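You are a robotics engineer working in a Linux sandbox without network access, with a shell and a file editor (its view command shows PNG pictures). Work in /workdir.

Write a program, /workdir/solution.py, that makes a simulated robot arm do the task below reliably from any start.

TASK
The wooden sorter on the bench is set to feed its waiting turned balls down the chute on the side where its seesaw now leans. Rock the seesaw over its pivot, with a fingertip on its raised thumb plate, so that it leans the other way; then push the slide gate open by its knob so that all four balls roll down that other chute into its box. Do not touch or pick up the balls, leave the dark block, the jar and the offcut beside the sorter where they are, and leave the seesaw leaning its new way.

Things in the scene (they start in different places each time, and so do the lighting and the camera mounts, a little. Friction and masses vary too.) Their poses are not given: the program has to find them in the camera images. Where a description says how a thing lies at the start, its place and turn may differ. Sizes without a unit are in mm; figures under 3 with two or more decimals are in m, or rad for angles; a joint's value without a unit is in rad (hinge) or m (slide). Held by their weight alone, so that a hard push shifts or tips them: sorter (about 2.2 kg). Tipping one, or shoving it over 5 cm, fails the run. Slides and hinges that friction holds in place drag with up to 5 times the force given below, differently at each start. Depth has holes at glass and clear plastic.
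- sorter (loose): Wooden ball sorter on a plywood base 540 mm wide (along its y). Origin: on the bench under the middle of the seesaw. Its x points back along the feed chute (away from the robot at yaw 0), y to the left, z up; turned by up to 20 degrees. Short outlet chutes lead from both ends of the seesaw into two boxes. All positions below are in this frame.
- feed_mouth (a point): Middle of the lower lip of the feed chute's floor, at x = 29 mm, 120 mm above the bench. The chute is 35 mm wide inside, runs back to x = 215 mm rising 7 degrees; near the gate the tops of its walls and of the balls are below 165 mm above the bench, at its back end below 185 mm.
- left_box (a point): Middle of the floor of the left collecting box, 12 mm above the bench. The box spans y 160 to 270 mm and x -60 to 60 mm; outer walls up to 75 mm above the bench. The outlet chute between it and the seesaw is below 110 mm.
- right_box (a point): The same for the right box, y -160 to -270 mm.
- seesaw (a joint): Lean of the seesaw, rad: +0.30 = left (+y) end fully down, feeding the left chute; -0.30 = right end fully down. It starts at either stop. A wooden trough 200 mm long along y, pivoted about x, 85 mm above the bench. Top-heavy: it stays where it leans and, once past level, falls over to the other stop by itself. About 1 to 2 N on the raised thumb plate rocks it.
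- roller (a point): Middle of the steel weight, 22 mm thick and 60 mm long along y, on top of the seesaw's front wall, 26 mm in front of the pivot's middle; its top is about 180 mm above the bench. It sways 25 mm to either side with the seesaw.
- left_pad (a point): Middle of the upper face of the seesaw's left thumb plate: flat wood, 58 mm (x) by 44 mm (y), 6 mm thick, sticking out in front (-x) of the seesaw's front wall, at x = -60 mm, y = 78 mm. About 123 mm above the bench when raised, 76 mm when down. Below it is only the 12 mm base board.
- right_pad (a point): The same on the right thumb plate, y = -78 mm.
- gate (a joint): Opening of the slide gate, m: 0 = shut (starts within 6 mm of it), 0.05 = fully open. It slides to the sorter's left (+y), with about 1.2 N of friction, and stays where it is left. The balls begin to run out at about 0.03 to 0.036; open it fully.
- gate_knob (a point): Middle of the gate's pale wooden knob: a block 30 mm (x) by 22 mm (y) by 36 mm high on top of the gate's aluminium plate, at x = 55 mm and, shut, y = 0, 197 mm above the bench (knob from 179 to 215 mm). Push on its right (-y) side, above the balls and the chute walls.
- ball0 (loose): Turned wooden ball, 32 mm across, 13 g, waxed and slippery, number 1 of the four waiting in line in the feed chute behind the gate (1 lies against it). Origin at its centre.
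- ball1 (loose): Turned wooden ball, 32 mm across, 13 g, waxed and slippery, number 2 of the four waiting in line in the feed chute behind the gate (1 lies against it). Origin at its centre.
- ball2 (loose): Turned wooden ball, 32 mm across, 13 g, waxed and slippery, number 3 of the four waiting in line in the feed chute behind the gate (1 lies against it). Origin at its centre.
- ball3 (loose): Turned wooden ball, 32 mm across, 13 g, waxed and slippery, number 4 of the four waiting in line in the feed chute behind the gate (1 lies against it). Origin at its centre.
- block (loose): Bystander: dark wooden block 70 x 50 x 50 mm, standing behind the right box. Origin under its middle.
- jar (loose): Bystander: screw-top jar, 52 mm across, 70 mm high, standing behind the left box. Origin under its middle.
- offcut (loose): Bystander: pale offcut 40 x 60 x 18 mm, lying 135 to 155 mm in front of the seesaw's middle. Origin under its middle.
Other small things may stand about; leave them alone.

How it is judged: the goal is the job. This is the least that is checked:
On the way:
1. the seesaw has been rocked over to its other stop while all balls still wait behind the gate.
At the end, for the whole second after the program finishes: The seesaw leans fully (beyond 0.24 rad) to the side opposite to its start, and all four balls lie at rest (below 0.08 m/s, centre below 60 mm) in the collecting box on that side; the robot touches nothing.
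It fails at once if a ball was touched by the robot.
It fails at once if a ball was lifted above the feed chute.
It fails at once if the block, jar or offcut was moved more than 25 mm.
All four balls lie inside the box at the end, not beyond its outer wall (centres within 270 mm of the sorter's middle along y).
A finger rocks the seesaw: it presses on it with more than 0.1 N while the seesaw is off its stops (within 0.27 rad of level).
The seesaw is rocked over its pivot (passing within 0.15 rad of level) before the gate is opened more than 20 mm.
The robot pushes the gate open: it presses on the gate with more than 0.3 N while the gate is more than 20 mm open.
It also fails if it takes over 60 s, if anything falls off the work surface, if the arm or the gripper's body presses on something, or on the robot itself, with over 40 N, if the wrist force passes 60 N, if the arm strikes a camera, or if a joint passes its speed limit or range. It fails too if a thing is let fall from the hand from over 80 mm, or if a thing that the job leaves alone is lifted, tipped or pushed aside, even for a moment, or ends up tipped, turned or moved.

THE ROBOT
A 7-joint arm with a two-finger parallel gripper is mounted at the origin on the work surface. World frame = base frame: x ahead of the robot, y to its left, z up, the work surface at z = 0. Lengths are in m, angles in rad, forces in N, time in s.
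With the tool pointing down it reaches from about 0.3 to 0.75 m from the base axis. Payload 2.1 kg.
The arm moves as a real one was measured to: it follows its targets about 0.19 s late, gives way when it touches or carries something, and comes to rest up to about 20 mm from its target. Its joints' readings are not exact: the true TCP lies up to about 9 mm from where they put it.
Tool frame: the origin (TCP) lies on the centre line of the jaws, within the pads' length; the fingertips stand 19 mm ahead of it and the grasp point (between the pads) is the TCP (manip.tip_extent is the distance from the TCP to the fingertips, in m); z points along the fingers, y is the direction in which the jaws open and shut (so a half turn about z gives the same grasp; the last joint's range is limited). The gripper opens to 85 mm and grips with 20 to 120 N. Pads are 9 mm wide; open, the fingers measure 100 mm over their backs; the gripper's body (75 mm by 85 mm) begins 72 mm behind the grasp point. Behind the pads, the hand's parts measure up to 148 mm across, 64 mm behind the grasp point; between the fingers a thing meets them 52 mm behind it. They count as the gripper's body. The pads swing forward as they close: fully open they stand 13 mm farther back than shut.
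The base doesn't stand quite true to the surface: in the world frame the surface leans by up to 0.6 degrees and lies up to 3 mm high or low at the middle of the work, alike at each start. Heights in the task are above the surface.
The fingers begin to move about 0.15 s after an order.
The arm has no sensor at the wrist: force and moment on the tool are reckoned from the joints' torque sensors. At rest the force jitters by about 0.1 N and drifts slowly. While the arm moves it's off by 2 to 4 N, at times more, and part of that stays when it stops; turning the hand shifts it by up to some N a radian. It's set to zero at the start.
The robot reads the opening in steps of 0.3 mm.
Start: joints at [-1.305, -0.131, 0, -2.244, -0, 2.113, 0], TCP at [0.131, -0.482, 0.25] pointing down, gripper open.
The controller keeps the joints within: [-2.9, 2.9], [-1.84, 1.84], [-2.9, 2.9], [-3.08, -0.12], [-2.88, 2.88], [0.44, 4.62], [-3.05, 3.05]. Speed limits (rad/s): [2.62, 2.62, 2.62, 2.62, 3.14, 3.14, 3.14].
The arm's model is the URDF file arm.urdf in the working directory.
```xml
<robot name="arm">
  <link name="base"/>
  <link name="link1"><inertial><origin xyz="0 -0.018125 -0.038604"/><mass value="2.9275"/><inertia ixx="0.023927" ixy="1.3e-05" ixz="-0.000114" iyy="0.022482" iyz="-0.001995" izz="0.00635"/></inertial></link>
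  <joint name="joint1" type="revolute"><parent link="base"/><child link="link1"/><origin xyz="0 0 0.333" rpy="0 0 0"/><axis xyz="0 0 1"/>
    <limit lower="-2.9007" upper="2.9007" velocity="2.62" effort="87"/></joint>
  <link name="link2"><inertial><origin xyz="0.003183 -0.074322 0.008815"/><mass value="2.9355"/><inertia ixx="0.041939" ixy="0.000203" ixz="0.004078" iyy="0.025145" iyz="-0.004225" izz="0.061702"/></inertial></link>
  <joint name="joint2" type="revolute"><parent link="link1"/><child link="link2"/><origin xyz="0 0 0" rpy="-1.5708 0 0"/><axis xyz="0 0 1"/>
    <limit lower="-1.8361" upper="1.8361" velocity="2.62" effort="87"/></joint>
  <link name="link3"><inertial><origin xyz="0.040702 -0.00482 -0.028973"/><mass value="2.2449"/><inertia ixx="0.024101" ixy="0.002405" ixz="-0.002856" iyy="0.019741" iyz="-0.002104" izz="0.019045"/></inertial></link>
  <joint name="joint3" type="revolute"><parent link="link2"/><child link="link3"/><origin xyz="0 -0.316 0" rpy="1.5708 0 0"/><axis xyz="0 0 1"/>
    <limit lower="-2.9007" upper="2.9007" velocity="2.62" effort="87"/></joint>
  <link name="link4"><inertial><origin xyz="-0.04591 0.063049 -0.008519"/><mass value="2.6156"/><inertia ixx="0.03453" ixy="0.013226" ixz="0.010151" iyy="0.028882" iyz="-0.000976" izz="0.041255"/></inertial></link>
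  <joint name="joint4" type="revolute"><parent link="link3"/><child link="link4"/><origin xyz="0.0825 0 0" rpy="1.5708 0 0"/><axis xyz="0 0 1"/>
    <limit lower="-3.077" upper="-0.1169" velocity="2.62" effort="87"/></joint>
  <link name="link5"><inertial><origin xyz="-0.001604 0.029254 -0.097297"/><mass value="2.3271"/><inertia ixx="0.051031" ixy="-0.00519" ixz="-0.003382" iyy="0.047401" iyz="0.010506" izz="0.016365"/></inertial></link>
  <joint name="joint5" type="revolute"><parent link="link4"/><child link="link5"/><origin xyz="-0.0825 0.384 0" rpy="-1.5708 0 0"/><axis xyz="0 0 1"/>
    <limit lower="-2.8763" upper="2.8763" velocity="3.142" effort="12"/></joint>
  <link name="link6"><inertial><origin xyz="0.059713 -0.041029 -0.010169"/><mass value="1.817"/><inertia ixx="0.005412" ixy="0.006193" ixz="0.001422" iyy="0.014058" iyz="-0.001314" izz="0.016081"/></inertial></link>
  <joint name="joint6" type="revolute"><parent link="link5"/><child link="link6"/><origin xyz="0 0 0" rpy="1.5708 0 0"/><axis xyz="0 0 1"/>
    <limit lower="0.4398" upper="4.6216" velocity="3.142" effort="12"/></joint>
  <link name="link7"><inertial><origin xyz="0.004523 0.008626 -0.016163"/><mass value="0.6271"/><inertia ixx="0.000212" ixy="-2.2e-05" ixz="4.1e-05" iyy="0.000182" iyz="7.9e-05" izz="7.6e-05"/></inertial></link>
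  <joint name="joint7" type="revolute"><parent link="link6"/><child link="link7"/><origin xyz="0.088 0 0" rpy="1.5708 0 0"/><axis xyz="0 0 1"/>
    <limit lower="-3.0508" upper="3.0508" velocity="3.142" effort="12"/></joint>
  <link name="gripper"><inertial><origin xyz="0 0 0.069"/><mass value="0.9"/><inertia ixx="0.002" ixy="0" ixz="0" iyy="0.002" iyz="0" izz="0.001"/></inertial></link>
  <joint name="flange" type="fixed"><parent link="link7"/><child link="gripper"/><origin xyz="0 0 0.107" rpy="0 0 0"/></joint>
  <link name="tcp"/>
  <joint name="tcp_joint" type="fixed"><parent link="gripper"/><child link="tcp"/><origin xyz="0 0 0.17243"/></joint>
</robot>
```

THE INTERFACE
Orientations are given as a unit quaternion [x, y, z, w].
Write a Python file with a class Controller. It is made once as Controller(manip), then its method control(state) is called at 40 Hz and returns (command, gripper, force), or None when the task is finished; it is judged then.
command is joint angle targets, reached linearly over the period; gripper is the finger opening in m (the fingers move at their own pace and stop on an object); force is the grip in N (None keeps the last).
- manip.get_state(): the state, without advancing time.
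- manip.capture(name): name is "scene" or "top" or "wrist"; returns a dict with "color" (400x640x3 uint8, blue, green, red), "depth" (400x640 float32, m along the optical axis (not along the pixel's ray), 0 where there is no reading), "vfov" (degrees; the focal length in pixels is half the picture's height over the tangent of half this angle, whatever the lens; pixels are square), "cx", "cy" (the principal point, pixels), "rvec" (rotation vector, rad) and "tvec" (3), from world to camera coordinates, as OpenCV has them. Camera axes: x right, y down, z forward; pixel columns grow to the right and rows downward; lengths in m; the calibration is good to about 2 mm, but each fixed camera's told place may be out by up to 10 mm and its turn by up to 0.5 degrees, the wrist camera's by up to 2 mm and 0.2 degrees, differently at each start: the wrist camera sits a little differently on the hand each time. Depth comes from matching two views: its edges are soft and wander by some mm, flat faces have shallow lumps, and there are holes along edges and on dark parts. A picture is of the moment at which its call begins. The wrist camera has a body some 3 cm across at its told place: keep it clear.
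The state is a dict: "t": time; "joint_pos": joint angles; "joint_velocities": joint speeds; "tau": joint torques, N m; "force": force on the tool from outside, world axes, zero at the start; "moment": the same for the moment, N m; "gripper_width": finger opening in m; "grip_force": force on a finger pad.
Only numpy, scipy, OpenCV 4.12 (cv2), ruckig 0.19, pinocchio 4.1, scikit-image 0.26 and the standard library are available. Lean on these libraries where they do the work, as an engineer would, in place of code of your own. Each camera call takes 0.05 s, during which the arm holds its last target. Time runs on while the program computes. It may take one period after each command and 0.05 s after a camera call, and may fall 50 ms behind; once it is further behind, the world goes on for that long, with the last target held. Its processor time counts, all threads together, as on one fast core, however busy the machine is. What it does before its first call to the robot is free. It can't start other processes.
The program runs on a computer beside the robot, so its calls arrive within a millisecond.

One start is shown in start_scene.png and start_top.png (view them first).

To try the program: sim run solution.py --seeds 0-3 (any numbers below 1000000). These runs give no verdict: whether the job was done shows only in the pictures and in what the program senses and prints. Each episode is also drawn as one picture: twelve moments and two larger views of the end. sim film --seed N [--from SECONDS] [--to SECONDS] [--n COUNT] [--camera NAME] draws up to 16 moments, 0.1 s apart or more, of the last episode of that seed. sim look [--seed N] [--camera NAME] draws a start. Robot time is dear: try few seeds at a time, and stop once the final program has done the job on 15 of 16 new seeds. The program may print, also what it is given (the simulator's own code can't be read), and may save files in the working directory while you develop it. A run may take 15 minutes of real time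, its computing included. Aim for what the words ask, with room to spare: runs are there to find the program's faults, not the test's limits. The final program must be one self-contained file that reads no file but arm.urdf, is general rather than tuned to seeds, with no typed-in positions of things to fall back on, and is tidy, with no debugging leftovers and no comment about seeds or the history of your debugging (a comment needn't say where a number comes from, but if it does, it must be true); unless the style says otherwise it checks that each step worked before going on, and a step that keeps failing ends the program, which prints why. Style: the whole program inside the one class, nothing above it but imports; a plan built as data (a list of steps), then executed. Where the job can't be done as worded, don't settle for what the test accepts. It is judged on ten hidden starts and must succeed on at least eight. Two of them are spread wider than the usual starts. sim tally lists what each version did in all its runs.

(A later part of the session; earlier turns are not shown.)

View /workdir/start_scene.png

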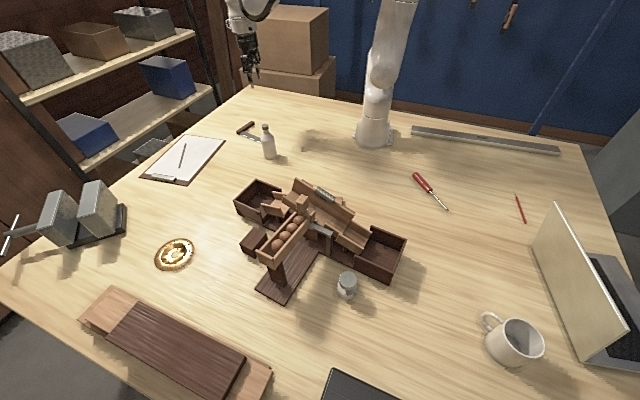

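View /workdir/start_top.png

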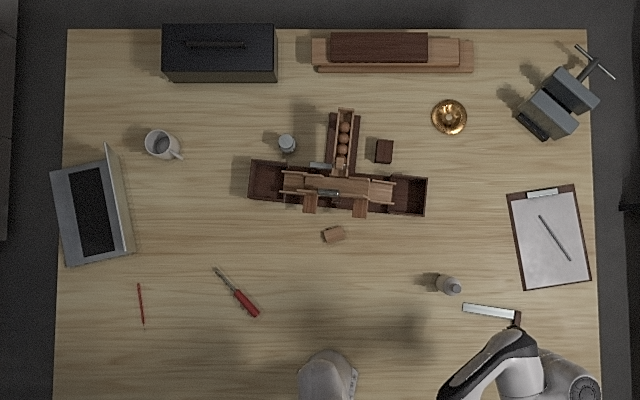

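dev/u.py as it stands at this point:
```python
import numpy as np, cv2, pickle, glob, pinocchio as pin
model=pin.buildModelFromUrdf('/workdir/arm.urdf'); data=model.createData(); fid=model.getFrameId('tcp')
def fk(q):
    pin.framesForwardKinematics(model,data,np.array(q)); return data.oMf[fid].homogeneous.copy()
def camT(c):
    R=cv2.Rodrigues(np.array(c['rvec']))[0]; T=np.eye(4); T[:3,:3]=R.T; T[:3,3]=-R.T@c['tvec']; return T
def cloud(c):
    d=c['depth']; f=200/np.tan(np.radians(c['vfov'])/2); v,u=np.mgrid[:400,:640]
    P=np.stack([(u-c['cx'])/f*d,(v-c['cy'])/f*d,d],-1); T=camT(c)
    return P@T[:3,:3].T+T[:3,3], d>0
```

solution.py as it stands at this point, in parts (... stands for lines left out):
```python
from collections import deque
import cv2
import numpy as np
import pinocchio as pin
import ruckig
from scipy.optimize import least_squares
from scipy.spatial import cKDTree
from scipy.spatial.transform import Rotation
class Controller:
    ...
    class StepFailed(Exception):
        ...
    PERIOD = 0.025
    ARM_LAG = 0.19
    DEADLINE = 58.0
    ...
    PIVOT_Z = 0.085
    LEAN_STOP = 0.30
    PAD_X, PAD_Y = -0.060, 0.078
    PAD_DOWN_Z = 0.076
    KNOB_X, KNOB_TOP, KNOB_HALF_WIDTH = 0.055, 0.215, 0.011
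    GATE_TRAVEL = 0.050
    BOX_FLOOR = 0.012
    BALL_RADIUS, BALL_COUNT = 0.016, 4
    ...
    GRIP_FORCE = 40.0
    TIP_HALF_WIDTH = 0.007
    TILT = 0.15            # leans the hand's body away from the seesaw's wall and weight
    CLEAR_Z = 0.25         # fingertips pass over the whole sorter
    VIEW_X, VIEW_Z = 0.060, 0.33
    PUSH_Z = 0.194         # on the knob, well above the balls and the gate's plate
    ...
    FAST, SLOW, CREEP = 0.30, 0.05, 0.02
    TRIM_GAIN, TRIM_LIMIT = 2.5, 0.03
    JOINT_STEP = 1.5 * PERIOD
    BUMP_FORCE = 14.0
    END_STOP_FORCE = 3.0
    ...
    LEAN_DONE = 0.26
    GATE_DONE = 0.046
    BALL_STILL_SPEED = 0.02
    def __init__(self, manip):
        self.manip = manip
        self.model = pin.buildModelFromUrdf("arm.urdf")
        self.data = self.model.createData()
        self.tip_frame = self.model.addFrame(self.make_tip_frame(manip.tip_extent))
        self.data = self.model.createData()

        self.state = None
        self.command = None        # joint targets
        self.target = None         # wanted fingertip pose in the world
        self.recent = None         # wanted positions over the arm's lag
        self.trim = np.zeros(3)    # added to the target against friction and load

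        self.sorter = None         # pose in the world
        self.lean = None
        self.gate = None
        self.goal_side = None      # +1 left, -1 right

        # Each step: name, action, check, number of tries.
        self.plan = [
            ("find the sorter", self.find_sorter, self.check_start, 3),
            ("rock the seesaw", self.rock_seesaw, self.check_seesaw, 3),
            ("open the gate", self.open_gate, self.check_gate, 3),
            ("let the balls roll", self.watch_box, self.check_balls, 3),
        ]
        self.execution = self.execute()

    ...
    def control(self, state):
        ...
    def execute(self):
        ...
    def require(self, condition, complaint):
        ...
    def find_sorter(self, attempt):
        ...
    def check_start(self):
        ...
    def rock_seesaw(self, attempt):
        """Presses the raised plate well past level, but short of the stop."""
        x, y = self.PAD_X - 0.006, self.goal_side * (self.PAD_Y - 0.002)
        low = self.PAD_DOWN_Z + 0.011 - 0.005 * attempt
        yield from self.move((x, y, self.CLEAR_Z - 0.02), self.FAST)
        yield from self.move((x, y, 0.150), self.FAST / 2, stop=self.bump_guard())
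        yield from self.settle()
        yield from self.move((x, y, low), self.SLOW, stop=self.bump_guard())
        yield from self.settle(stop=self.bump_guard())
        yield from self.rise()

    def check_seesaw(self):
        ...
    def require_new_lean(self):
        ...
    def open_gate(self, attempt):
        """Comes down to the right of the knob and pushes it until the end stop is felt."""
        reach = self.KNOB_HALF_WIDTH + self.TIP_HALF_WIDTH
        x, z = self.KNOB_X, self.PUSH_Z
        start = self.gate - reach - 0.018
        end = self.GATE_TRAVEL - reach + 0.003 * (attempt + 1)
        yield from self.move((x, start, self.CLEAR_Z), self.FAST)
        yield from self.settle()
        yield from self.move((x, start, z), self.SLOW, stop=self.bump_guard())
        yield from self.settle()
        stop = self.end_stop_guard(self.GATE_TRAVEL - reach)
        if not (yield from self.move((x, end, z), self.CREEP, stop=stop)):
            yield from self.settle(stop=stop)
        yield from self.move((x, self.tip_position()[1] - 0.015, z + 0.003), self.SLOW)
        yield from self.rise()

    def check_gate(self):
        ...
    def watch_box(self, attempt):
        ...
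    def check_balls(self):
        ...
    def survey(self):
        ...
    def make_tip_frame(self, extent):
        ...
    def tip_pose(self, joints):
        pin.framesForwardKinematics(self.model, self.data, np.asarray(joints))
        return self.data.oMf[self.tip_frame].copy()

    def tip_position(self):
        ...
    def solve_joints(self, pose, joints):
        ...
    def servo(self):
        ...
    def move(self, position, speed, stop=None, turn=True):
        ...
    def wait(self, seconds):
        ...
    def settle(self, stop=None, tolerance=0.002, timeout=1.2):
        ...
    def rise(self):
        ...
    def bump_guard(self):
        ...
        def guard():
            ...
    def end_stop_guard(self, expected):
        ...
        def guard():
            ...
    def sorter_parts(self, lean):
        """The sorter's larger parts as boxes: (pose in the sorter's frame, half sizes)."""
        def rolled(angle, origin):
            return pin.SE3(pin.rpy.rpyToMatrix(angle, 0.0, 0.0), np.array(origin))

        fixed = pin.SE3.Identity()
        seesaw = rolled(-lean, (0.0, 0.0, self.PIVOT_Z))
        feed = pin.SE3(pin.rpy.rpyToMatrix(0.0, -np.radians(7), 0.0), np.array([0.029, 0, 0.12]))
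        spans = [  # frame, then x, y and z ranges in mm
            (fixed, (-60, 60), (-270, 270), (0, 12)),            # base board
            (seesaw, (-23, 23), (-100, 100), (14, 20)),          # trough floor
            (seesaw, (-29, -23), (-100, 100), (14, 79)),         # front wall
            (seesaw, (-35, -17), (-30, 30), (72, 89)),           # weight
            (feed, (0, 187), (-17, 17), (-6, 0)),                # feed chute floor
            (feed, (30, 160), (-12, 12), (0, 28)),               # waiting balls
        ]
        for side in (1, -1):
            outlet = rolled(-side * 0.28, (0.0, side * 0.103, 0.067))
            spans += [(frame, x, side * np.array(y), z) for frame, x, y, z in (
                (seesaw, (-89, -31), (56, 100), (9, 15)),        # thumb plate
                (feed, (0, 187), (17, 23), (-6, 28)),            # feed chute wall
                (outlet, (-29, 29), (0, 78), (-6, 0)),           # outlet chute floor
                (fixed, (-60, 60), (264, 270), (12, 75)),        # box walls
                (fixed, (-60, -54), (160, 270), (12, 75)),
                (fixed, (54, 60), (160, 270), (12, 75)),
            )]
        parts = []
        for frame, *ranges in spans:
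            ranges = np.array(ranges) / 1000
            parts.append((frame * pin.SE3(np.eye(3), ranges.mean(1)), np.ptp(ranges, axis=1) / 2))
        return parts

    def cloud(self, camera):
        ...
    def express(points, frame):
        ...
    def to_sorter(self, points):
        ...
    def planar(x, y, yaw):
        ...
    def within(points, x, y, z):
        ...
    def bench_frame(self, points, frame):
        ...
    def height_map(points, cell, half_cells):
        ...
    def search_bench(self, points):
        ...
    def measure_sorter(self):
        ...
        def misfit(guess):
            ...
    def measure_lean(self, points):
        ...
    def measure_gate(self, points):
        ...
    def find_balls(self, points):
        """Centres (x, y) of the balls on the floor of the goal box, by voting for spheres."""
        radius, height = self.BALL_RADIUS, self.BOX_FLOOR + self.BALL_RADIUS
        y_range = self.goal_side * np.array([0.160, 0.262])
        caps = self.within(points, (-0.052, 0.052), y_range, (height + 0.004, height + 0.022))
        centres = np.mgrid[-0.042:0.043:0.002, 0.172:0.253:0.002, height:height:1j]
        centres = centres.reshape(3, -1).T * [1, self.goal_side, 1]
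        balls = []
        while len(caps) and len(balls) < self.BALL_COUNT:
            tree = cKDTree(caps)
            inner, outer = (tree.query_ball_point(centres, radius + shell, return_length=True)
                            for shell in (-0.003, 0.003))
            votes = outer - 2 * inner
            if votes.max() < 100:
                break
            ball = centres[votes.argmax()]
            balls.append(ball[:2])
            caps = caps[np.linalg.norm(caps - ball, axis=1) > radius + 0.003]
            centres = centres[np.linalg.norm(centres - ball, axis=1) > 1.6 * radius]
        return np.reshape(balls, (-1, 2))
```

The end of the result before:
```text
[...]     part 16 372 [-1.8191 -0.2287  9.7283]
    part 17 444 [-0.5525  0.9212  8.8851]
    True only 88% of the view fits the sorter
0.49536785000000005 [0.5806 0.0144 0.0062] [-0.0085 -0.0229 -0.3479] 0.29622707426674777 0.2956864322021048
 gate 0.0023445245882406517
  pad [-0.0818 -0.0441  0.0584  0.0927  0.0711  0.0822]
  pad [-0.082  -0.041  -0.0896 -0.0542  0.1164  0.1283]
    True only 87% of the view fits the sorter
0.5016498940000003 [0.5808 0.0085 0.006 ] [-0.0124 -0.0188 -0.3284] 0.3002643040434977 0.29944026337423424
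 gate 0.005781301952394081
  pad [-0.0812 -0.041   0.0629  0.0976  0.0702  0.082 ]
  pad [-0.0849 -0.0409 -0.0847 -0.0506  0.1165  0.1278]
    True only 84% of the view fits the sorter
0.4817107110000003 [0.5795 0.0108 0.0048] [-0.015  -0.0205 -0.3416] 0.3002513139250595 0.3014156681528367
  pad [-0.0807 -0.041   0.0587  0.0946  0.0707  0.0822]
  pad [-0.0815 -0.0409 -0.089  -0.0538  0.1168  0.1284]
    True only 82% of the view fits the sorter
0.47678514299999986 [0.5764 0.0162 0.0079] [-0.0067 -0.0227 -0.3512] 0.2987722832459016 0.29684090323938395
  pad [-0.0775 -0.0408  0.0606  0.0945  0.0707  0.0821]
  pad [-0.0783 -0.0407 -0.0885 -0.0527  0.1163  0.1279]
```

```bash
cd /workdir; sed -i 's/(-35, -17), (-30, 30), (72, 89)/(-35, -17), (-30, 30), (72, 93)/; s/side \* 0.103, 0.067/side * 0.103, 0.0655/' solution.py
cat > dev/tail.py <<'E'


import pickle, time
Base = Controller
class Controller(Base):
    def __init__(s, m):
        super().__init__(m); s.log=[]; s.shots=[]
    def control(s, st):
        r = super().control(st)
        if s.sorter is not None:
            s.log.append(np.r_[st['t'], s.to_sorter(s.target.translation), s.tip_position(), s.sorter.rotation.T@st['force'], s.trim, st['joint_pos']])
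        if r is None:
            s.shots.append({n:s.manip.capture(n) for n in ('wrist','scene','top')})
            n='/workdir/dev/log_%d.pkl'%int(time.time()*10); print(n)
            pickle.dump((np.array(s.log), s.shots), open(n,'wb'))
        return r
    def measure_sorter(s):
        P=super().measure_sorter()
        print('t %.1f'%s.state['t'], s.sorter.translation.round(4), 'yaw %.3f lean %.3f'%(pin.rpy.matrixToRpy(s.sorter.rotation)[2], s.lean))
        return P
    def measure_gate(s,P):
        g=super().measure_gate(P); print('   gate %.4f'%g); return g
    def find_balls(s,P):
        b=super().find_balls(P); print('   balls',(b*1000).round().tolist()); return b
E
cat > dev/go.sh <<'E'
cd /workdir; cat solution.py dev/tail.py > dev/logged.py; sim run dev/logged.py --seeds $1
E
bash dev/go.sh 0-1
```

```text
seed 0: ran (30.17 s, 0.69 s of it while the program computed)
  peaks (forces smoothed over 0.04 s; joint_speed as a share of its limit): {'wrist_N': 7.32, 'joint_speed': 0.42}
  printed:
    t 4.8 [0.5833 0.0123 0.0061] yaw -0.351 lean 0.299
       gate 0.0054
    t 14.4 [0.5838 0.0127 0.0062] yaw -0.350 lean -0.300
       gate 0.0052
    t 25.7 [0.5835 0.0124 0.0064] yaw -0.350 lean -0.299
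       gate 0.0485
    t 27.9 [0.5823 0.0098 0.0049] yaw -0.351 lean -0.300
       balls [[-38.0, -234.0], [12.0, -246.0], [-8.0, -182.0], [36.0, -212.0]]
    t 28.6 [0.5824 0.0098 0.0049] yaw -0.351 lean -0.300
       balls [[-38.0, -234.0], [12.0, -246.0], [-8.0, -180.0], [38.0, -212.0]]
    Done: the seesaw leans the other way and all balls rest in that box.
    /workdir/dev/log_17992240352.pkl
seed 1: ran (29.09 s, 0.69 s of it while the program computed)
  peaks (forces smoothed over 0.04 s; joint_speed as a share of its limit): {'wrist_N': 6.35, 'joint_speed': 0.35}
  printed:
    t 5.0 [0.5127 0.1681 0.0048] yaw 0.301 lean -0.302
       gate 0.0028
    t 14.5 [0.5126 0.1684 0.0049] yaw 0.302 lean 0.299
       gate 0.0028
    t 24.6 [0.5125 0.168  0.005 ] yaw 0.303 lean 0.300
       gate 0.0486
    t 26.8 [0.5109 0.1708 0.0055] yaw 0.303 lean 0.299
       balls [[-8.0, 248.0], [38.0, 246.0], [8.0, 216.0], [-32.0, 182.0]]
    t 27.5 [0.5107 0.1707 0.0055] yaw 0.302 lean 0.300
       balls [[-8.0, 248.0], [38.0, 246.0], [8.0, 216.0], [-32.0, 180.0]]
    Done: the seesaw leans the other way and all balls rest in that box.
    /workdir/dev/log_17992240347.pkl
seed 0 drawn, picture: /workdir/pics/film_4_0.png
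seed 1 drawn, picture: /workdir/pics/film_4_1.png
2 run
```

View /workdir/pics/film_4_0.png

```bash
cd /workdir/dev; cat > lg.py <<'E'
import sys,pickle,numpy as np
np.set_printoptions(precision=1,suppress=True,linewidth=170)
L,_=pickle.load(open(sys.argv[1],'rb')); a,b,k=map(float,sys.argv[2:5])
for r in L[(L[:,0]>a)&(L[:,0]<b)][::int(k)]: print('%.2f'%r[0],r[1:4]*1e3,r[4:7]*1e3,r[7:10],r[10:13]*1e3)
E
python3 lg.py log_17992240352.pkl 5 25 6; echo;  python3 lg.py log_17992240347.pkl 16 23 5
```

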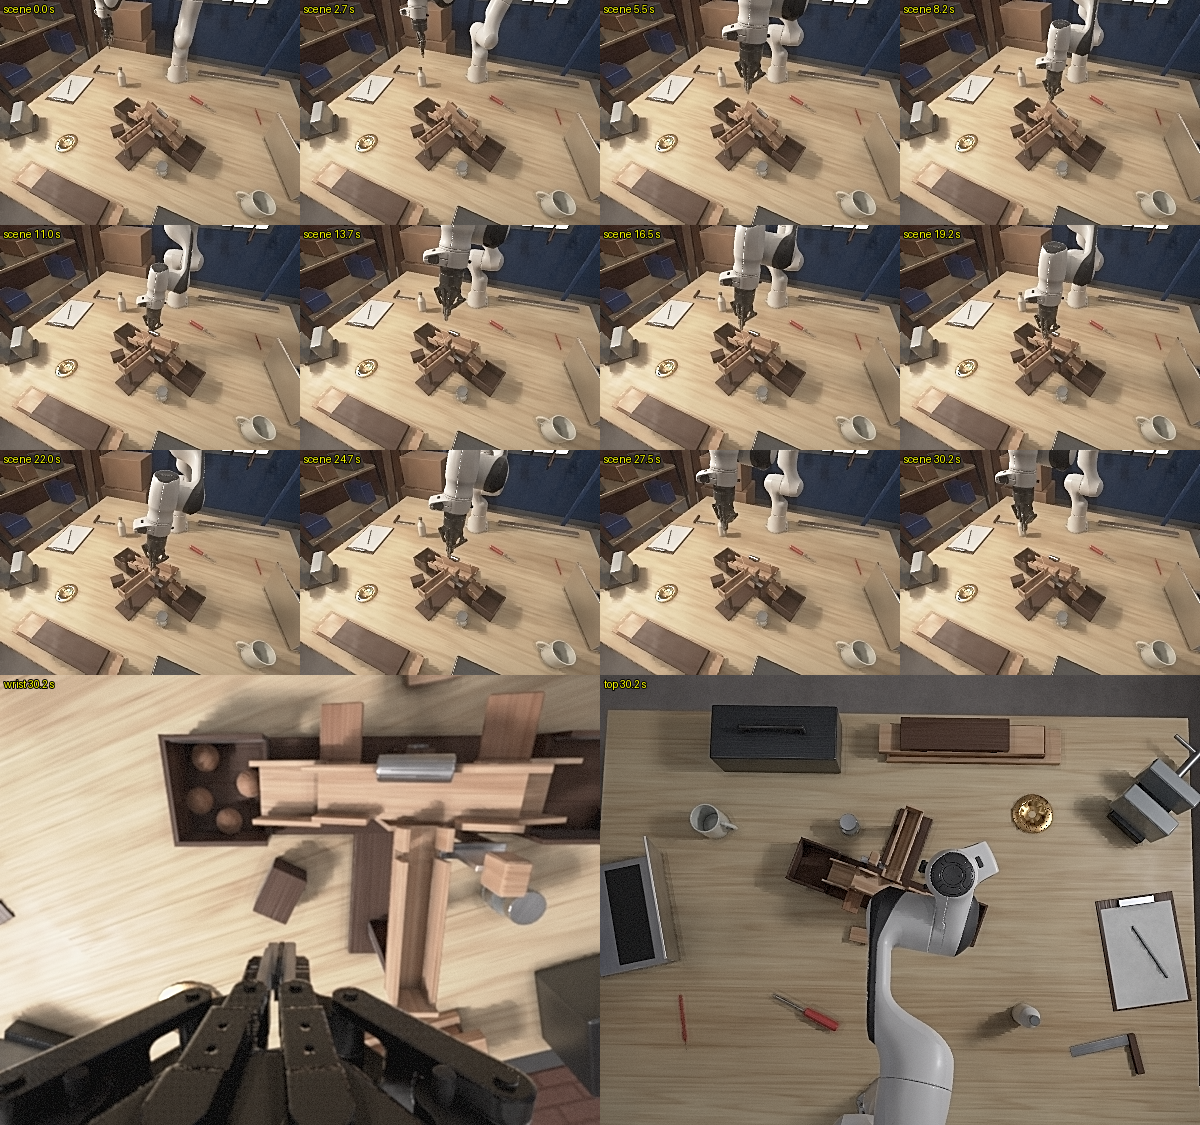

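```text
5.02 [ 58.3   3.1 331.4] [ 64.9   4.7 335.1] [-4.7 -2.4 -2.3] [-6.5 -0.4  7.9]
5.17 [ 54.7   0.8 328.5] [ 63.9   4.4 335.4] [-4.4 -2.9 -1.8] [-8.8 -0.1  6.4]
5.32 [ 42.2  -7.1 318.3] [ 59.9   2.2 332.4] [-3.7 -2.  -1.6] [-10.4   0.2   5.3]
5.47 [ 20.3 -21.1 300.4] [ 48.3  -4.1 324. ] [-3.9 -2.2 -0.3] [-10.9   0.5   4.6]
5.62 [ -8.6 -39.4 276.9] [ 32.6 -14.  309.6] [-4.2 -2.3 -0.3] [-11.8   0.6   3.9]
5.77 [-35.9 -56.8 254.6] [  8.9 -29.  287.8] [-3.6 -1.9 -0.7] [-14.4   0.3   2.8]
5.92 [-54.8 -68.9 239.1] [-21.9 -47.3 263. ] [-3.  -3.2 -1.4] [-17.4  -0.4   1.9]
6.07 [-64.4 -75.  231.3] [-52.  -63.9 242.7] [-4.5 -1.5 -2. ] [-18.2  -1.3   1.8]
6.22 [-66. -76. 230.] [-73.2 -75.1 231.3] [-3.7 -2.5 -2.5] [-15.5  -2.2   2.4]
6.37 [-66.  -76.  228.7] [-81.7 -79.4 228.8] [-3.9 -1.7 -2.2] [-10.2  -3.    3.1]
6.52 [-66.  -76.  217.4] [-80.6 -79.7 229.9] [-3.8 -1.7 -1.8] [-4.3 -3.7  3.4]
6.67 [-66.  -76.  196.2] [-76.8 -79.1 228.1] [-4.6 -1.5 -0.5] [ 0.6 -4.2  2.4]
6.82 [-66.  -76.  173.8] [-71.4 -77.9 214.1] [-5.4 -1.9 -0.8] [ 3.7 -4.4 -0.8]
6.97 [-66.  -76.  155.9] [-67.3 -77.2 188.5] [-5.4 -2.3 -0.6] [ 4.9 -4.3 -4.2]
7.12 [-66.  -76.  150.1] [-65.3 -77.  161. ] [-5.4 -1.9 -1.4] [ 5.  -3.9 -5.5]
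7.27 [-66. -76. 150.] [-64.8 -76.9 143.4] [-4.3 -1.1 -1.9] [ 4.8 -3.4 -3.9]
7.42 [-66. -76. 150.] [-64.9 -76.8 139.6] [-3.9 -2.1 -1.2] [ 4.4 -2.9 -0.2]
7.57 [-66. -76. 150.] [-64.5 -76.7 140.5] [-3.9 -1.9 -1.7] [ 4.  -2.4  3.5]
7.72 [-66. -76. 150.] [-63.5 -76.4 143.2] [-3.6 -1.4 -2.6] [ 3.3 -1.9  6.5]
7.87 [-66. -76. 150.] [-62.1 -76.  146.8] [-3.4 -1.3 -2.4] [ 2.1 -1.4  8.2]
8.02 [-66. -76. 150.] [-61.  -75.6 149.9] [-3.4 -1.6 -2.2] [ 0.4 -0.9  8.7]
8.17 [-66. -76. 150.] [-60.5 -75.1 151.6] [-3.5 -1.3 -2.3] [-1.5 -0.5  8.3]
8.32 [-66. -76. 150.] [-60.4 -74.7 152.2] [-3.5 -1.4 -2. ] [-3.6 -0.2  7.5]
8.47 [-66.  -76.  149.7] [-61.5 -74.9 151.6] [-3.3 -1.6 -1.7] [-5.6  0.   6.7]
8.62 [-66.  -76.  144.3] [-63.8 -75.5 150.5] [-3.1 -1.8 -1.5] [-6.8  0.2  6.3]
8.77 [-66.  -76.  136.8] [-67.1 -76.5 147.9] [-3.  -1.5 -1.3] [-7.   0.2  6.1]
8.92 [-66.  -76.  129.3] [-71.8 -78.  143.6] [-3.5 -1.7 -0.9] [-5.4  0.2  5. ]
9.07 [-66.  -76.  121.8] [-74.  -78.4 139. ] [-4.3 -3.1 -0.6] [-2.5  0.   2.8]
9.22 [-66.  -76.  114.3] [-73.4 -77.6 131.8] [-4.6 -3.1 -0.1] [ 0.6 -0.3  0. ]
9.37 [-66.  -76.  106.8] [-71.4 -76.9 121.9] [-4.3 -2.6  0.8] [ 3.  -0.8 -2.2]
9.52 [-66.  -76.   99.3] [-69.6 -77.3 111.3] [-4.2 -3.5 -0.6] [ 4.6 -0.9 -3.4]
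9.67 [-66.  -76.   91.8] [-68.3 -77.1 100.8] [-4.6 -4.5 -0.3] [ 5.8 -0.9 -3.5]
9.82 [-66.  -76.   87.1] [-67.6 -76.3  91.5] [-3.6 -3.9 -0.5] [ 6.5 -0.8 -2.6]
9.97 [-66. -76.  87.] [-67.6 -75.8  84.5] [-3.8 -4.7 -0.1] [ 7.1 -1.  -1.4]
10.12 [-66. -76.  87.] [-67.9 -75.8  82.3] [-4.  -4.2  0.2] [ 7.7 -1.3  0.2]
10.27 [-66. -76.  87.] [-66.5 -75.6  83.3] [-4.  -4.4 -0.4] [ 8.  -1.5  1.8]
10.42 [-66. -76.  87.] [-64.8 -75.3  84.5] [-4.3 -4.3 -0.2] [ 7.7 -1.7  2.9]
10.57 [-66. -76.  87.] [-63.8 -75.2  85.2] [-4.4 -4.1 -0.6] [ 7.  -1.7  3.7]
10.72 [-66. -76.  87.] [-63.7 -75.2  85.2] [-4.3 -3.9 -0.4] [ 6.1 -1.7  4.3]
10.87 [-66. -76.  87.] [-63.7 -75.2  85.2] [-4.3 -3.8 -0.5] [ 5.2 -1.6  4.9]
11.02 [-66. -76.  87.] [-63.7 -75.3  85.2] [-4.4 -3.9 -0.5] [ 4.2 -1.6  5.6]
11.17 [-66.  -76.   87.3] [-63.7 -75.3  85.2] [-4.5 -3.9 -0.5] [ 3.3 -1.5  6.2]
11.32 [-66.  -76.   94.3] [-63.7 -75.3  85.3] [-4.5 -4.  -0.8] [ 2.4 -1.5  6.9]
11.47 [-66.  -76.  114.6] [-62.3 -74.9  88.1] [-4.7 -3.8 -2. ] [ 1.3 -1.4  7.6]
11.62 [-66. -76. 148.] [-61.  -75.5  99. ] [-4.7 -2.8 -2.4] [-0.6 -1.1  9.4]
11.77 [-66.  -76.  188.1] [-60.3 -78.4 125.2] [-4.  -3.  -3.1] [-2.4 -0.  12.9]
11.92 [-66.  -76.  221.9] [-59.6 -80.3 167.8] [-2.4 -1.5 -2.6] [-4.2  2.1 16.3]
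12.07 [-66.  -76.  242.4] [-61.6 -80.  214.7] [-3.1 -2.8 -2.1] [-5.6  4.4 16.8]
12.22 [-66.  -76.  249.7] [-65.8 -78.6 248.7] [-4.6 -2.3 -1.3] [-5.8  5.7 13.7]
12.37 [-66. -76. 250.] [-68.7 -77.3 261.8] [-5.9 -1.8 -0.6] [-4.9  6.   8.7]
12.52 [-66. -76. 250.] [-69.2 -76.8 260.8] [-4.9 -1.8 -1.3] [-3.6  5.9  4.3]
12.67 [-64.3 -75.  251.1] [-69.9 -76.9 256.6] [-4.9 -1.7 -0.9] [-2.2  5.7  1.1]
12.82 [-54.2 -68.9 257.5] [-70.6 -77.1 252.1] [-4.4 -1.  -0.9] [-0.5  5.5 -0.3]
12.97 [-33.8 -56.6 270.4] [-67.6 -74.8 251.7] [-5.1 -2.7 -1.5] [2.4 5.4 0.3]
13.12 [ -4.8 -39.1 288.9] [-50.3 -65.5 262.7] [-5.3 -2.4 -1.8] [6.1 5.6 1.5]
13.27 [ 24.8 -21.2 307.7] [-23.8 -50.3 282. ] [-5.4 -4.5 -2.9] [9.7 6.2 2.1]
13.42 [ 46.3  -8.2 321.3] [  7.9 -31.2 303.7] [-7.  -2.8 -1. ] [13.3  6.8  1.7]
13.57 [ 57.7  -1.4 328.5] [ 37.9 -13.1 318.8] [-5.6 -2.8 -1. ] [15.4  7.1  1.1]
13.72 [ 60.  -0. 330.] [ 59.8  -0.2 324.3] [-3.6 -3.1 -1.9] [14.6  6.9  1.3]
13.87 [ 60.   0. 330.] [ 70.7   5.9 324.1] [-4.1 -2.4 -1.2] [11.   6.4  3. ]
14.02 [ 60.   0. 330.] [ 72.4   6.6 324.2] [-5.1 -2.4 -1.3] [5.8 5.7 5.2]
14.17 [ 60.   0. 330.] [ 71.7   6.2 325.5] [-4.9 -2.2 -1.5] [0.6 5.  7. ]
14.32 [ 60.   0. 330.] [ 70.1   5.4 328.2] [-5.  -2.3 -1.5] [-3.9  4.4  8.1]
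14.57 [ 59.5  -0.8 328.6] [ 66.7   3.3 334. ] [-4.5 -3.  -1.3] [-7.4  3.9  7.3]
14.72 [ 58.9  -4.8 318.1] [ 64.4   2.  333.6] [-4.4 -2.7 -1.3] [-9.8  3.6  5.6]
14.88 [ 57.7 -13.3 296. ] [ 58.6  -2.6 326.2] [-3.7 -2.8 -0.3] [-10.7   3.4   4.3]
15.03 [ 56.2 -22.9 270.9] [ 54.5  -9.6 309. ] [-4.6 -2.2 -0.1] [-9.6  2.9  2.9]
15.18 [ 55.3 -29.1 254.6] [ 52.6 -18.3 282.5] [-5.1 -3.5 -0.3] [-8.4  2.   1.2]
15.32 [ 55.  -30.8 250.1] [ 49.3 -27.7 258.7] [-4.2 -3.3 -1.3] [-6.7  1.   0.6]
15.47 [ 55.  -30.8 250. ] [ 47.3 -33.3 247.5] [-4.9 -3.7 -2.2] [-3.9  0.7  1.4]
15.62 [ 55.  -30.8 250. ] [ 47.8 -34.1 246.8] [-4.4 -3.2 -1.7] [-0.9  0.9  2.7]
15.78 [ 55.  -30.8 250. ] [ 48.1 -34.  247. ] [-4.5 -3.2 -1.9] [2.  1.1 3.9]
15.93 [ 55.  -30.8 250. ] [ 48.9 -33.7 248.1] [-4.9 -2.8 -2.3] [4.6 1.3 4.8]
16.07 [ 55.  -30.8 250. ] [ 50.8 -33.1 250.5] [-5.  -2.7 -2. ] [6.7 1.6 5.1]
16.23 [ 55.  -30.8 250. ] [ 52.8 -32.4 252.1] [-5.1 -2.8 -2. ] [8.1 1.8 4.5]
16.38 [ 55.  -30.8 250. ] [ 54.4 -31.9 251.8] [-5.6 -3.2 -1.6] [8.6 2.1 3.8]
16.52 [ 55.  -30.8 247.8] [ 55.3 -31.6 250.5] [-5.1 -2.8 -1.5] [8.8 2.4 3.4]
16.68 [ 55.  -30.8 240.6] [ 55.3 -31.4 248.9] [-5.1 -2.6 -1.3] [8.7 2.7 3.4]
16.82 [ 55.  -30.8 233.1] [ 55.6 -30.9 245.4] [-4.9 -2.5 -1.5] [8.6 2.8 3. ]
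16.98 [ 55.  -30.8 225.6] [ 57.5 -29.9 239.3] [-4.6 -3.3 -1.5] [8.  2.8 1.8]
17.12 [ 55.  -30.8 218.1] [ 59.3 -28.8 231. ] [-4.2 -2.8 -0.2] [6.5 2.7 0.5]
17.27 [ 55.  -30.8 210.6] [ 59.2 -28.1 221.4] [-3.8 -3.  -1.1] [ 4.6  2.4 -0.2]
17.43 [ 55.  -30.8 203.1] [ 57.9 -28.4 212.4] [-3.8 -3.8 -1.2] [ 3.1  1.9 -0.1]
17.57 [ 55.  -30.8 195.9] [ 56.3 -29.2 204.8] [-4.3 -4.7 -2.5] [2.1 1.5 0.2]
17.73 [ 55.  -30.8 194. ] [ 55.  -30.1 198.1] [-5.2 -3.9 -2.9] [1.8 1.1 0.3]
17.88 [ 55.  -30.8 194. ] [ 54.1 -30.8 193.6] [-5.6 -3.4 -2.8] [2.  1.  0.3]
18.02 [ 55.  -30.2 194. ] [ 54.1 -31.  192.8] [-4.9 -3.2 -2. ] [2.3 0.9 0.8]
18.18 [ 55.  -27.3 194. ] [ 54.2 -31.  192.8] [-4.9 -3.1 -2.2] [2.7 0.8 1.2]
18.32 [ 55.  -24.3 194. ] [ 54.  -30.3 192.9] [-4.7 -3.8 -2.3] [3.1 1.2 1.6]
18.48 [ 55.  -21.3 194. ] [ 53.2 -28.  192.9] [-4.3 -4.  -1.9] [4.  1.9 2. ]
18.62 [ 55.  -18.3 194. ] [ 52.3 -25.1 192.9] [-4.6 -3.9 -2.3] [5.1 2.6 2.5]
18.77 [ 55.  -15.3 194. ] [ 51.5 -22.2 193.1] [-4.9 -3.9 -2.5] [6.6 3.2 2.9]
18.93 [ 55.  -12.3 194. ] [ 52.  -18.9 194. ] [-4.1 -4.3 -2.2] [8.1 3.8 3. ]
19.07 [ 55.   -9.3 194. ] [ 53.5 -14.9 194.6] [-3.6 -4.6 -2.3] [9.2 4.3 2.9]
19.23 [ 55.   -6.3 194. ] [ 54.6 -11.9 194.4] [-6.5 -6.6  0.1] [9.6 4.6 2.7]
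19.38 [ 55.   -3.3 194. ] [ 54.6 -11.7 194.4] [-6.6 -7.2 -0.9] [10.2  5.7  2.5]
19.52 [ 55.   -0.3 194. ] [ 54.6  -9.4 194.4] [-6.1 -7.  -0.4] [11.   7.5  2.3]
19.68 [ 55.    2.7 194. ] [ 54.5  -4.4 194.5] [-6.6 -6.1  0.7] [11.7  8.9  2.2]
19.82 [ 55.    5.7 194. ] [ 54.6   1.3 194.4] [-6.6 -6.4  0.8] [12.   9.4  2. ]
19.98 [ 55.    8.7 194. ] [ 54.9   5.9 194.3] [-6.8 -6.2  1.2] [12.   9.1  1.9]
20.12 [ 55.   11.7 194. ] [ 55.4   9.3 194. ] [-7.1 -5.5  1.4] [11.8  8.7  1.8]
20.27 [ 55.   14.7 194. ] [ 55.7  11.9 193.8] [-6.9 -6.   0.9] [11.4  8.3  1.9]
20.43 [ 55.   17.7 194. ] [ 55.8  14.5 193.8] [-6.3 -6.4  0.6] [11.   8.   1.9]
20.57 [ 55.   20.7 194. ] [ 55.8  17.3 193.8] [-5.8 -6.1  0.7] [10.6  7.9  2. ]
20.73 [ 55.   23.7 194. ] [ 55.8  20.2 193.8] [-5.7 -5.6  0.6] [10.3  7.8  2.1]
20.88 [ 55.   26.7 194. ] [ 55.8  23.2 193.8] [-5.8 -6.1  0.9] [9.9 7.8 2.1]
21.02 [ 55.   29.7 194. ] [ 55.7  26.2 193.8] [-6.1 -5.8  0.6] [9.6 7.7 2.2]
21.18 [ 55.   32.7 194. ] [ 55.7  29.  193.9] [-6.2 -6.2  0.8] [9.3 7.6 2.3]
21.32 [ 55.  35. 194.] [ 55.7  31.9 193.9] [-6.3 -5.9  0.9] [9.  7.7 2.3]
21.48 [ 55.  35. 194.] [ 55.7  32.7 193.9] [-6.6 -6.7  1.7] [8.9 8.  2.3]
21.62 [ 55.  35. 194.] [ 55.6  32.7 193.9] [-6.3 -6.8  1.2] [9.  8.9 2.3]
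21.77 [ 55.  35. 194.] [ 55.6  32.7 193.9] [-6.1 -7.1  1.1] [9.  9.8 2.4]
21.93 [ 55.  35. 194.] [ 55.6  32.8 193.9] [-6.1 -7.4  1.3] [ 9.1 10.7  2.4]
22.07 [ 55.  35. 194.] [ 55.6  32.8 193.9] [-6.1 -7.7  1.3] [ 9.2 11.5  2.4]
22.23 [ 55.  35. 194.] [ 55.6  32.8 194. ] [-6.  -7.9  1.1] [ 9.2 12.4  2.4]
22.38 [ 55.  35. 194.] [ 55.6  32.8 194. ] [-5.7 -8.2  1.3] [ 9.3 13.2  2.4]
22.52 [ 55.  35. 194.] [ 55.6  32.9 194. ] [-5.7 -8.5  1.1] [ 9.4 14.1  2.4]
22.68 [ 55.   34.3 194.1] [ 55.6  32.9 194. ] [-5.6 -9.1  1.1] [ 9.5 14.9  2.4]
22.82 [ 55.   28.2 195.2] [ 55.6  32.9 194. ] [-5.7 -8.4  0.9] [ 9.5 15.7  2.4]
22.98 [ 55.   20.9 196.5] [ 55.7  32.7 194. ] [-6.4 -6.5  1.2] [ 9.3 15.9  2.5]
23.12 [ 55.   17.9 197. ] [ 55.8  32.4 194. ] [-6.4 -4.2  0.2] [ 8.3 13.8  3.1]
23.27 [ 55.   17.9 198.3] [ 55.9  32.1 194. ] [-4.4 -1.7 -0.9] [6.4 9.5 4.1]
23.43 [ 55.   17.9 209.5] [ 56.5  30.7 194. ] [-4.4 -1.4 -1. ] [4.2 4.9 5.3]
23.57 [ 55.   17.9 229.5] [ 59.4  28.  198.1] [-4.  -1.9 -2.3] [1.7 1.4 7.1]
23.73 [ 55.   17.9 245.6] [ 61.2  23.9 213.4] [-4.1 -3.4 -2.2] [-1.4 -0.6 10.2]
23.88 [ 55.   17.9 250. ] [ 60.4  19.8 237.1] [-4.  -3.  -1.5] [-4.  -1.  12.8]
24.02 [ 55.   17.9 250. ] [ 57.9  17.2 254.9] [-4.2 -2.2 -2.8] [-5.4 -0.6 12.3]
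24.18 [ 55.   17.9 250.1] [ 56.8  16.4 260. ] [-3.6 -2.3 -3.1] [-5.9  0.   8.9]
24.32 [ 55.3  16.7 255.1] [ 55.9  16.1 258.8] [-3.  -2.7 -2.8] [-6.1  0.7  5.4]
24.48 [ 56.4  12.8 272.6] [ 55.1  15.7 257.6] [-3.1 -2.9 -2.2] [-5.9  1.4  2.7]
24.62 [ 58.    7.1 298.3] [ 54.9  14.8 259.8] [-3.2 -2.3 -3.6] [-5.7  1.5  2.9]
24.77 [ 59.4   2.2 320. ] [ 55.7  10.3 276.3] [-5.3 -1.7 -3.4] [-5.3  1.   7. ]
24.93 [ 60.    0.2 329.2] [ 57.5   3.9 305.7] [-5.  -2.5 -1.9] [-4.9  0.5 11.3]

16.01 [ 55.  -33.2 250. ] [ 50.  -33.6 247.1] [ 0.6  4.6 -0.4] [5.5 4.  4. ]
16.13 [ 55.  -33.2 250. ] [ 51.8 -33.  249.3] [ 0.4  4.4 -0.4] [6.7 4.4 4.5]
16.26 [ 55.  -33.2 249.9] [ 53.6 -32.9 250.9] [ 0.2  4.6 -0. ] [7.4 4.4 4.4]
16.38 [ 55.  -33.2 246.8] [ 54.8 -33.  251.3] [ 0.3  4.5 -0.1] [7.6 4.4 4. ]
16.51 [ 55.  -33.2 240.6] [ 55.1 -33.2 250.2] [0.1 4.5 0.3] [7.6 4.3 3.7]
16.63 [ 55.  -33.2 234.3] [ 54.9 -33.3 246.8] [0.6 5.3 1. ] [7.6 4.3 3.2]
16.76 [ 55.  -33.2 228.1] [ 56.3 -33.4 241.8] [0.4 4.9 1.4] [7.4 4.3 2.2]
16.88 [ 55.  -33.2 221.8] [ 58.5 -33.4 235.4] [0.8 5.  1.2] [6.7 4.1 1. ]
17.01 [ 55.  -33.2 215.6] [ 59.7 -33.4 227.8] [0.6 5.  1.3] [5.4 3.8 0.1]
17.13 [ 55.  -33.2 209.3] [ 59.6 -33.4 219.8] [0.9 5.6 1.7] [ 3.9  3.4 -0.3]
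17.26 [ 55.  -33.2 203.1] [ 58.5 -33.3 212.4] [1.3 5.9 1.6] [ 2.7  3.  -0.2]
17.38 [ 55.  -33.2 197. ] [ 57.  -33.2 206. ] [2.1 5.7 0.7] [2.  2.8 0. ]
17.51 [ 55.  -33.2 194.1] [ 55.7 -33.2 200.3] [2.  5.2 0.8] [1.6 2.7 0.2]
17.63 [ 55.  -33.2 194. ] [ 54.7 -33.1 195.3] [2.1 5.8 0.8] [1.6 2.6 0.2]
17.76 [ 55.  -33.2 194. ] [ 54.1 -33.1 193. ] [2.2 6.2 0.6] [1.8 2.6 0.3]
17.88 [ 55.  -32.2 194. ] [ 54.2 -33.2 192.8] [2.3 6.2 1.1] [2.1 2.7 0.7]
18.01 [ 55.  -29.7 194. ] [ 54.2 -33.  192.8] [2.1 6.2 1.1] [2.3 2.7 1.1]
18.13 [ 55.  -27.2 194. ] [ 54.3 -31.7 192.9] [2.1 5.7 0.9] [2.5 2.9 1.4]
18.26 [ 55.  -24.7 194. ] [ 54.4 -29.6 192.9] [2.2 4.8 1. ] [2.6 3.2 1.8]
18.38 [ 55.  -22.2 194. ] [ 54.4 -27.3 192.9] [1.8 5.1 1.3] [2.7 3.6 2.1]
18.51 [ 55.  -19.7 194. ] [ 54.5 -25.1 192.9] [1.2 4.9 0.9] [2.7 4.  2.5]
18.63 [ 55.  -17.2 194. ] [ 54.5 -22.9 192.9] [1.8 4.8 0.9] [2.7 4.5 2.8]
18.76 [ 55.  -14.7 194. ] [ 54.6 -20.7 193. ] [1.9 4.  0.6] [2.7 5.1 3.1]
18.88 [ 55.  -12.2 194. ] [ 54.6 -18.1 193. ] [1.9 3.8 0.7] [2.6 5.8 3.4]
19.01 [ 55.   -9.7 194. ] [ 54.6 -15.  193. ] [1.8 3.2 0.9] [2.5 6.3 3.7]
19.13 [ 55.   -7.2 194. ] [ 54.7 -12.7 193.1] [ 1.7 -0.3  0.7] [2.5 6.7 4. ]
19.26 [ 55.   -4.7 194. ] [ 54.6 -12.7 193.1] [ 1.4 -0.4  0.7] [2.3 7.6 4.3]
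19.38 [ 55.   -2.2 194. ] [ 54.7 -12.5 193.1] [ 1.5 -1.9  0.8] [1.9 9.3 4.6]
19.51 [ 55.    0.3 194. ] [ 54.7 -11.9 193.1] [ 1.1 -2.8  0.9] [ 1.3 11.6  4.9]
19.63 [ 55.    2.8 194. ] [ 54.7  -8.8 193.1] [ 0.6 -2.5  0.6] [ 0.7 14.   5.1]
19.76 [ 55.    5.3 194. ] [ 54.6  -3.5 193.2] [ 0.1 -2.2 -0.1] [ 0.2 15.9  5.4]
19.88 [ 55.    7.8 194. ] [ 54.5   1.9 193.2] [ 1.1 -2.7 -1.4] [ 0.1 16.8  5.6]
20.01 [ 55.   10.3 194. ] [ 54.4   6.4 193.3] [ 2.8 -2.3 -2.2] [ 0.2 17.   5.8]
20.13 [ 55.   12.8 194. ] [ 54.4   9.5 193.3] [ 3.1 -2.1 -2.8] [ 0.4 16.9  6.1]
20.26 [ 55.   15.3 194. ] [ 54.4  11.9 193.4] [ 2.9 -2.2 -3.1] [ 0.6 16.8  6.3]
20.38 [ 55.   17.8 194. ] [ 54.3  14.1 193.4] [ 3.7 -1.9 -3.2] [ 0.9 16.7  6.5]
20.51 [ 55.   20.3 194. ] [ 54.3  16.4 193.4] [ 3.7 -2.2 -3.4] [ 1.1 16.8  6.6]
20.63 [ 55.   22.8 194. ] [ 54.3  18.7 193.5] [ 3.5 -2.9 -2.9] [ 1.3 16.9  6.8]
20.76 [ 55.   25.3 194. ] [ 54.3  21.2 193.5] [ 2.7 -3.  -2.1] [ 1.4 17.   7. ]
20.88 [ 55.   27.8 194. ] [ 54.3  23.8 193.5] [ 2.6 -2.9 -2.7] [ 1.6 17.   7.1]
21.01 [ 55.   30.3 194. ] [ 54.3  26.3 193.6] [ 2.7 -2.7 -2.4] [ 1.8 17.1  7.3]
21.13 [ 55.   32.8 194. ] [ 54.3  28.9 193.6] [ 2.3 -3.1 -2.3] [ 2.  17.2  7.4]
21.26 [ 55.   34.9 194. ] [ 54.4  31.4 193.6] [ 2.7 -2.9 -2.6] [ 2.2 17.2  7.6]
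21.38 [ 55.  35. 194.] [ 54.4  33.8 193.6] [ 2.3 -2.7 -2.1] [ 2.4 17.3  7.7]
21.51 [ 55.  35. 194.] [ 54.4  35.5 193.7] [ 2.1 -3.1 -2. ] [ 2.6 17.3  7.8]
21.63 [ 55.   34.3 194.1] [ 54.4  35.4 193.7] [ 2.  -2.6 -1.5] [ 2.8 17.2  7.9]
21.76 [ 55.   29.5 195.1] [ 54.4  35.4 193.7] [ 1.8 -2.3 -1.7] [ 3.  17.1  8. ]
21.88 [ 55.   23.4 196.4] [ 54.4  35.2 193.7] [ 1.5  0.  -1.9] [ 3.3 16.8  8.2]
22.01 [ 55.   20.5 197. ] [ 55.1  34.9 194.4] [ 1.1  2.5 -0.7] [ 3.9 15.2  8.5]
22.13 [ 55.   20.4 197.3] [ 57.8  34.5 197.2] [1.5 3.9 0. ] [ 4.5 11.7  8.7]
22.26 [ 55.   20.4 202.3] [ 59.9  32.6 199.3] [1.8 4.  0.3] [4.4 7.5 8.2]
22.38 [ 55.   20.4 215.8] [ 60.8  29.7 200.1] [1.7 4.2 0.5] [3.8 3.8 7.5]
22.51 [ 55.   20.4 232.8] [ 62.9  26.6 203.9] [1.7 4.4 0.1] [2.4 1.  7.7]
22.63 [ 55.   20.4 245.6] [ 63.3  23.7 215. ] [ 1.7  5.3 -0.2] [ 0.3 -1.1  9.5]
22.76 [ 55.   20.4 249.8] [ 62.1  21.3 232.5] [3.1 4.6 0.4] [-1.9 -2.4 11.8]
22.88 [ 55.   20.4 250. ] [ 59.6  19.9 248.7] [3.6 5.5 1.9] [-3.6 -2.9 12.6]
```

```bash
cd /workdir; python3 - <<'E'
s=open('solution.py').read()
s=s.replace('''        self.data = self.model.createData()
        self.tip_frame''','''        self.tip_frame''')
s=s.replace("(x, y, 0.150), self.FAST / 2","(x, y, 0.155), self.FAST / 3")
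s=s.replace("self.PAD_DOWN_Z + 0.011 -","self.PAD_DOWN_Z + 0.012 -")
s=s.replace('''z + 0.003), self.SLOW)
''','''z + 0.003), self.SLOW)
        yield from self.wait(0.4)
''')
open('solution.py','w').write(s)
E
cat > dev/reach.py <<'E'
import sys,os; sys.path.insert(0,'/workdir'); sys.path.insert(0,'/workdir/dev'); os.chdir('/workdir')
from u import *
from solution import Controller
import itertools
np.set_printoptions(precision=2,suppress=True,linewidth=170)
class M:
    tip_extent=.019
    def capture(s,n): return s.c[n]
for x,y,yaw in itertools.product((.42,.62,.67),(-.22,.22),(-.45,.45)):
    C=Controller(M()); C.sorter=C.planar(x,y,yaw); errs=[]
    def ex():
        for p in[(.06,0,.33),(-.066,.076,.23),(-.066,.076,.088),(-.066,-.076,.088),(.055,-.03,.194),(.06,.13,.31),(.06,-.13,.31)]:
            yield from C.move(p,.3); yield from C.wait(.6); errs.append(np.linalg.norm(C.tip_position()-p)*1e3)
    C.execution=ex(); q=np.array([-1.305,-.131,0,-2.244,0,2.113,0]); Q=[q]*7
    while True:
        r=C.control(dict(t=0,joint_pos=Q[-7]))
        if r is None: break
        Q.append(r[0])
    Q=np.array(Q); print(x,y,yaw,np.array(errs).round(),'v',np.abs(np.diff(Q,axis=0)).max()*40,'q4',Q[:,3].min().round(2),Q[:,3].max().round(2),'q7',np.abs(Q[:,6]).max().round(2))
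import solution,re
src=open('solution.py').read().replace("            if votes.max() <","            print(votes.max(),end=' ')\n            if votes.max() <").replace("len(balls) < self.BALL_COUNT","len(balls) < 6")
ns={}; exec(src,ns)
for f,o,yaw,side in(('log_17992240352',(.582,.01),-.35,-1),('log_17992240347',(.511,.17),.3,1)):
    m=M(); m.c=pickle.load(open('dev/%s.pkl'%f,'rb'))[1][0]; C=ns['Controller'](m); C.sorter=C.planar(*o,yaw); P=C.measure_sorter()
    for C.goal_side in(side,-side): print(len(C.find_balls(P)))
E
python3 dev/reach.py
```

```text
0.42 -0.22 -0.45 [0. 1. 0. 1. 1. 0. 1.] v 0.8338130398317745 q4 -2.83 -2.09 q7 0.3
0.42 -0.22 0.45 [0. 1. 0. 1. 1. 0. 1.] v 0.8758472809341278 q4 -2.87 -1.79 q7 1.38
0.42 0.22 -0.45 [1. 1. 0. 1. 1. 0. 1.] v 0.9501246834561172 q4 -2.87 -1.79 q7 1.38
0.42 0.22 0.45 [0. 1. 0. 1. 1. 0. 1.] v 0.808787539121969 q4 -2.83 -2.09 q7 0.3
0.62 -0.22 -0.45 [0. 1. 0. 1. 1. 0. 1.] v 1.0539952430921495 q4 -2.26 -1.26 q7 0.31
0.62 -0.22 0.45 [0. 1. 0. 1. 1. 0. 7.] v 1.5000000000000036 q4 -2.3 -0.47 q7 1.11
0.62 0.22 -0.45 [0. 1. 0. 1. 1. 7. 7.] v 1.5000000000000036 q4 -2.52 -0.47 q7 1.1
0.62 0.22 0.45 [1. 1. 0. 1. 1. 0. 1.] v 1.1575726339546044 q4 -2.55 -1.26 q7 0.32
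0.67 -0.22 -0.45 [0. 1. 0. 1. 1. 0. 1.] v 1.2634814061661004 q4 -2.26 -0.78 q7 0.33
0.67 -0.22 0.45 [ 1.  1.  0.  1.  1.  0. 61.] v 1.5000000000000036 q4 -2.27 -0.63 q7 1.05
0.67 0.22 -0.45 [ 0.  1.  0.  1.  1. 62. 20.] v 1.5000000000000036 q4 -2.49 -0.49 q7 1.05
0.67 0.22 0.45 [1. 1. 0. 1. 1. 0. 1.] v 1.395597464540348 q4 -2.52 -0.78 q7 0.33
380 326 324 316 34 4
38 0
380 332 316 293 17 4
56 0
```

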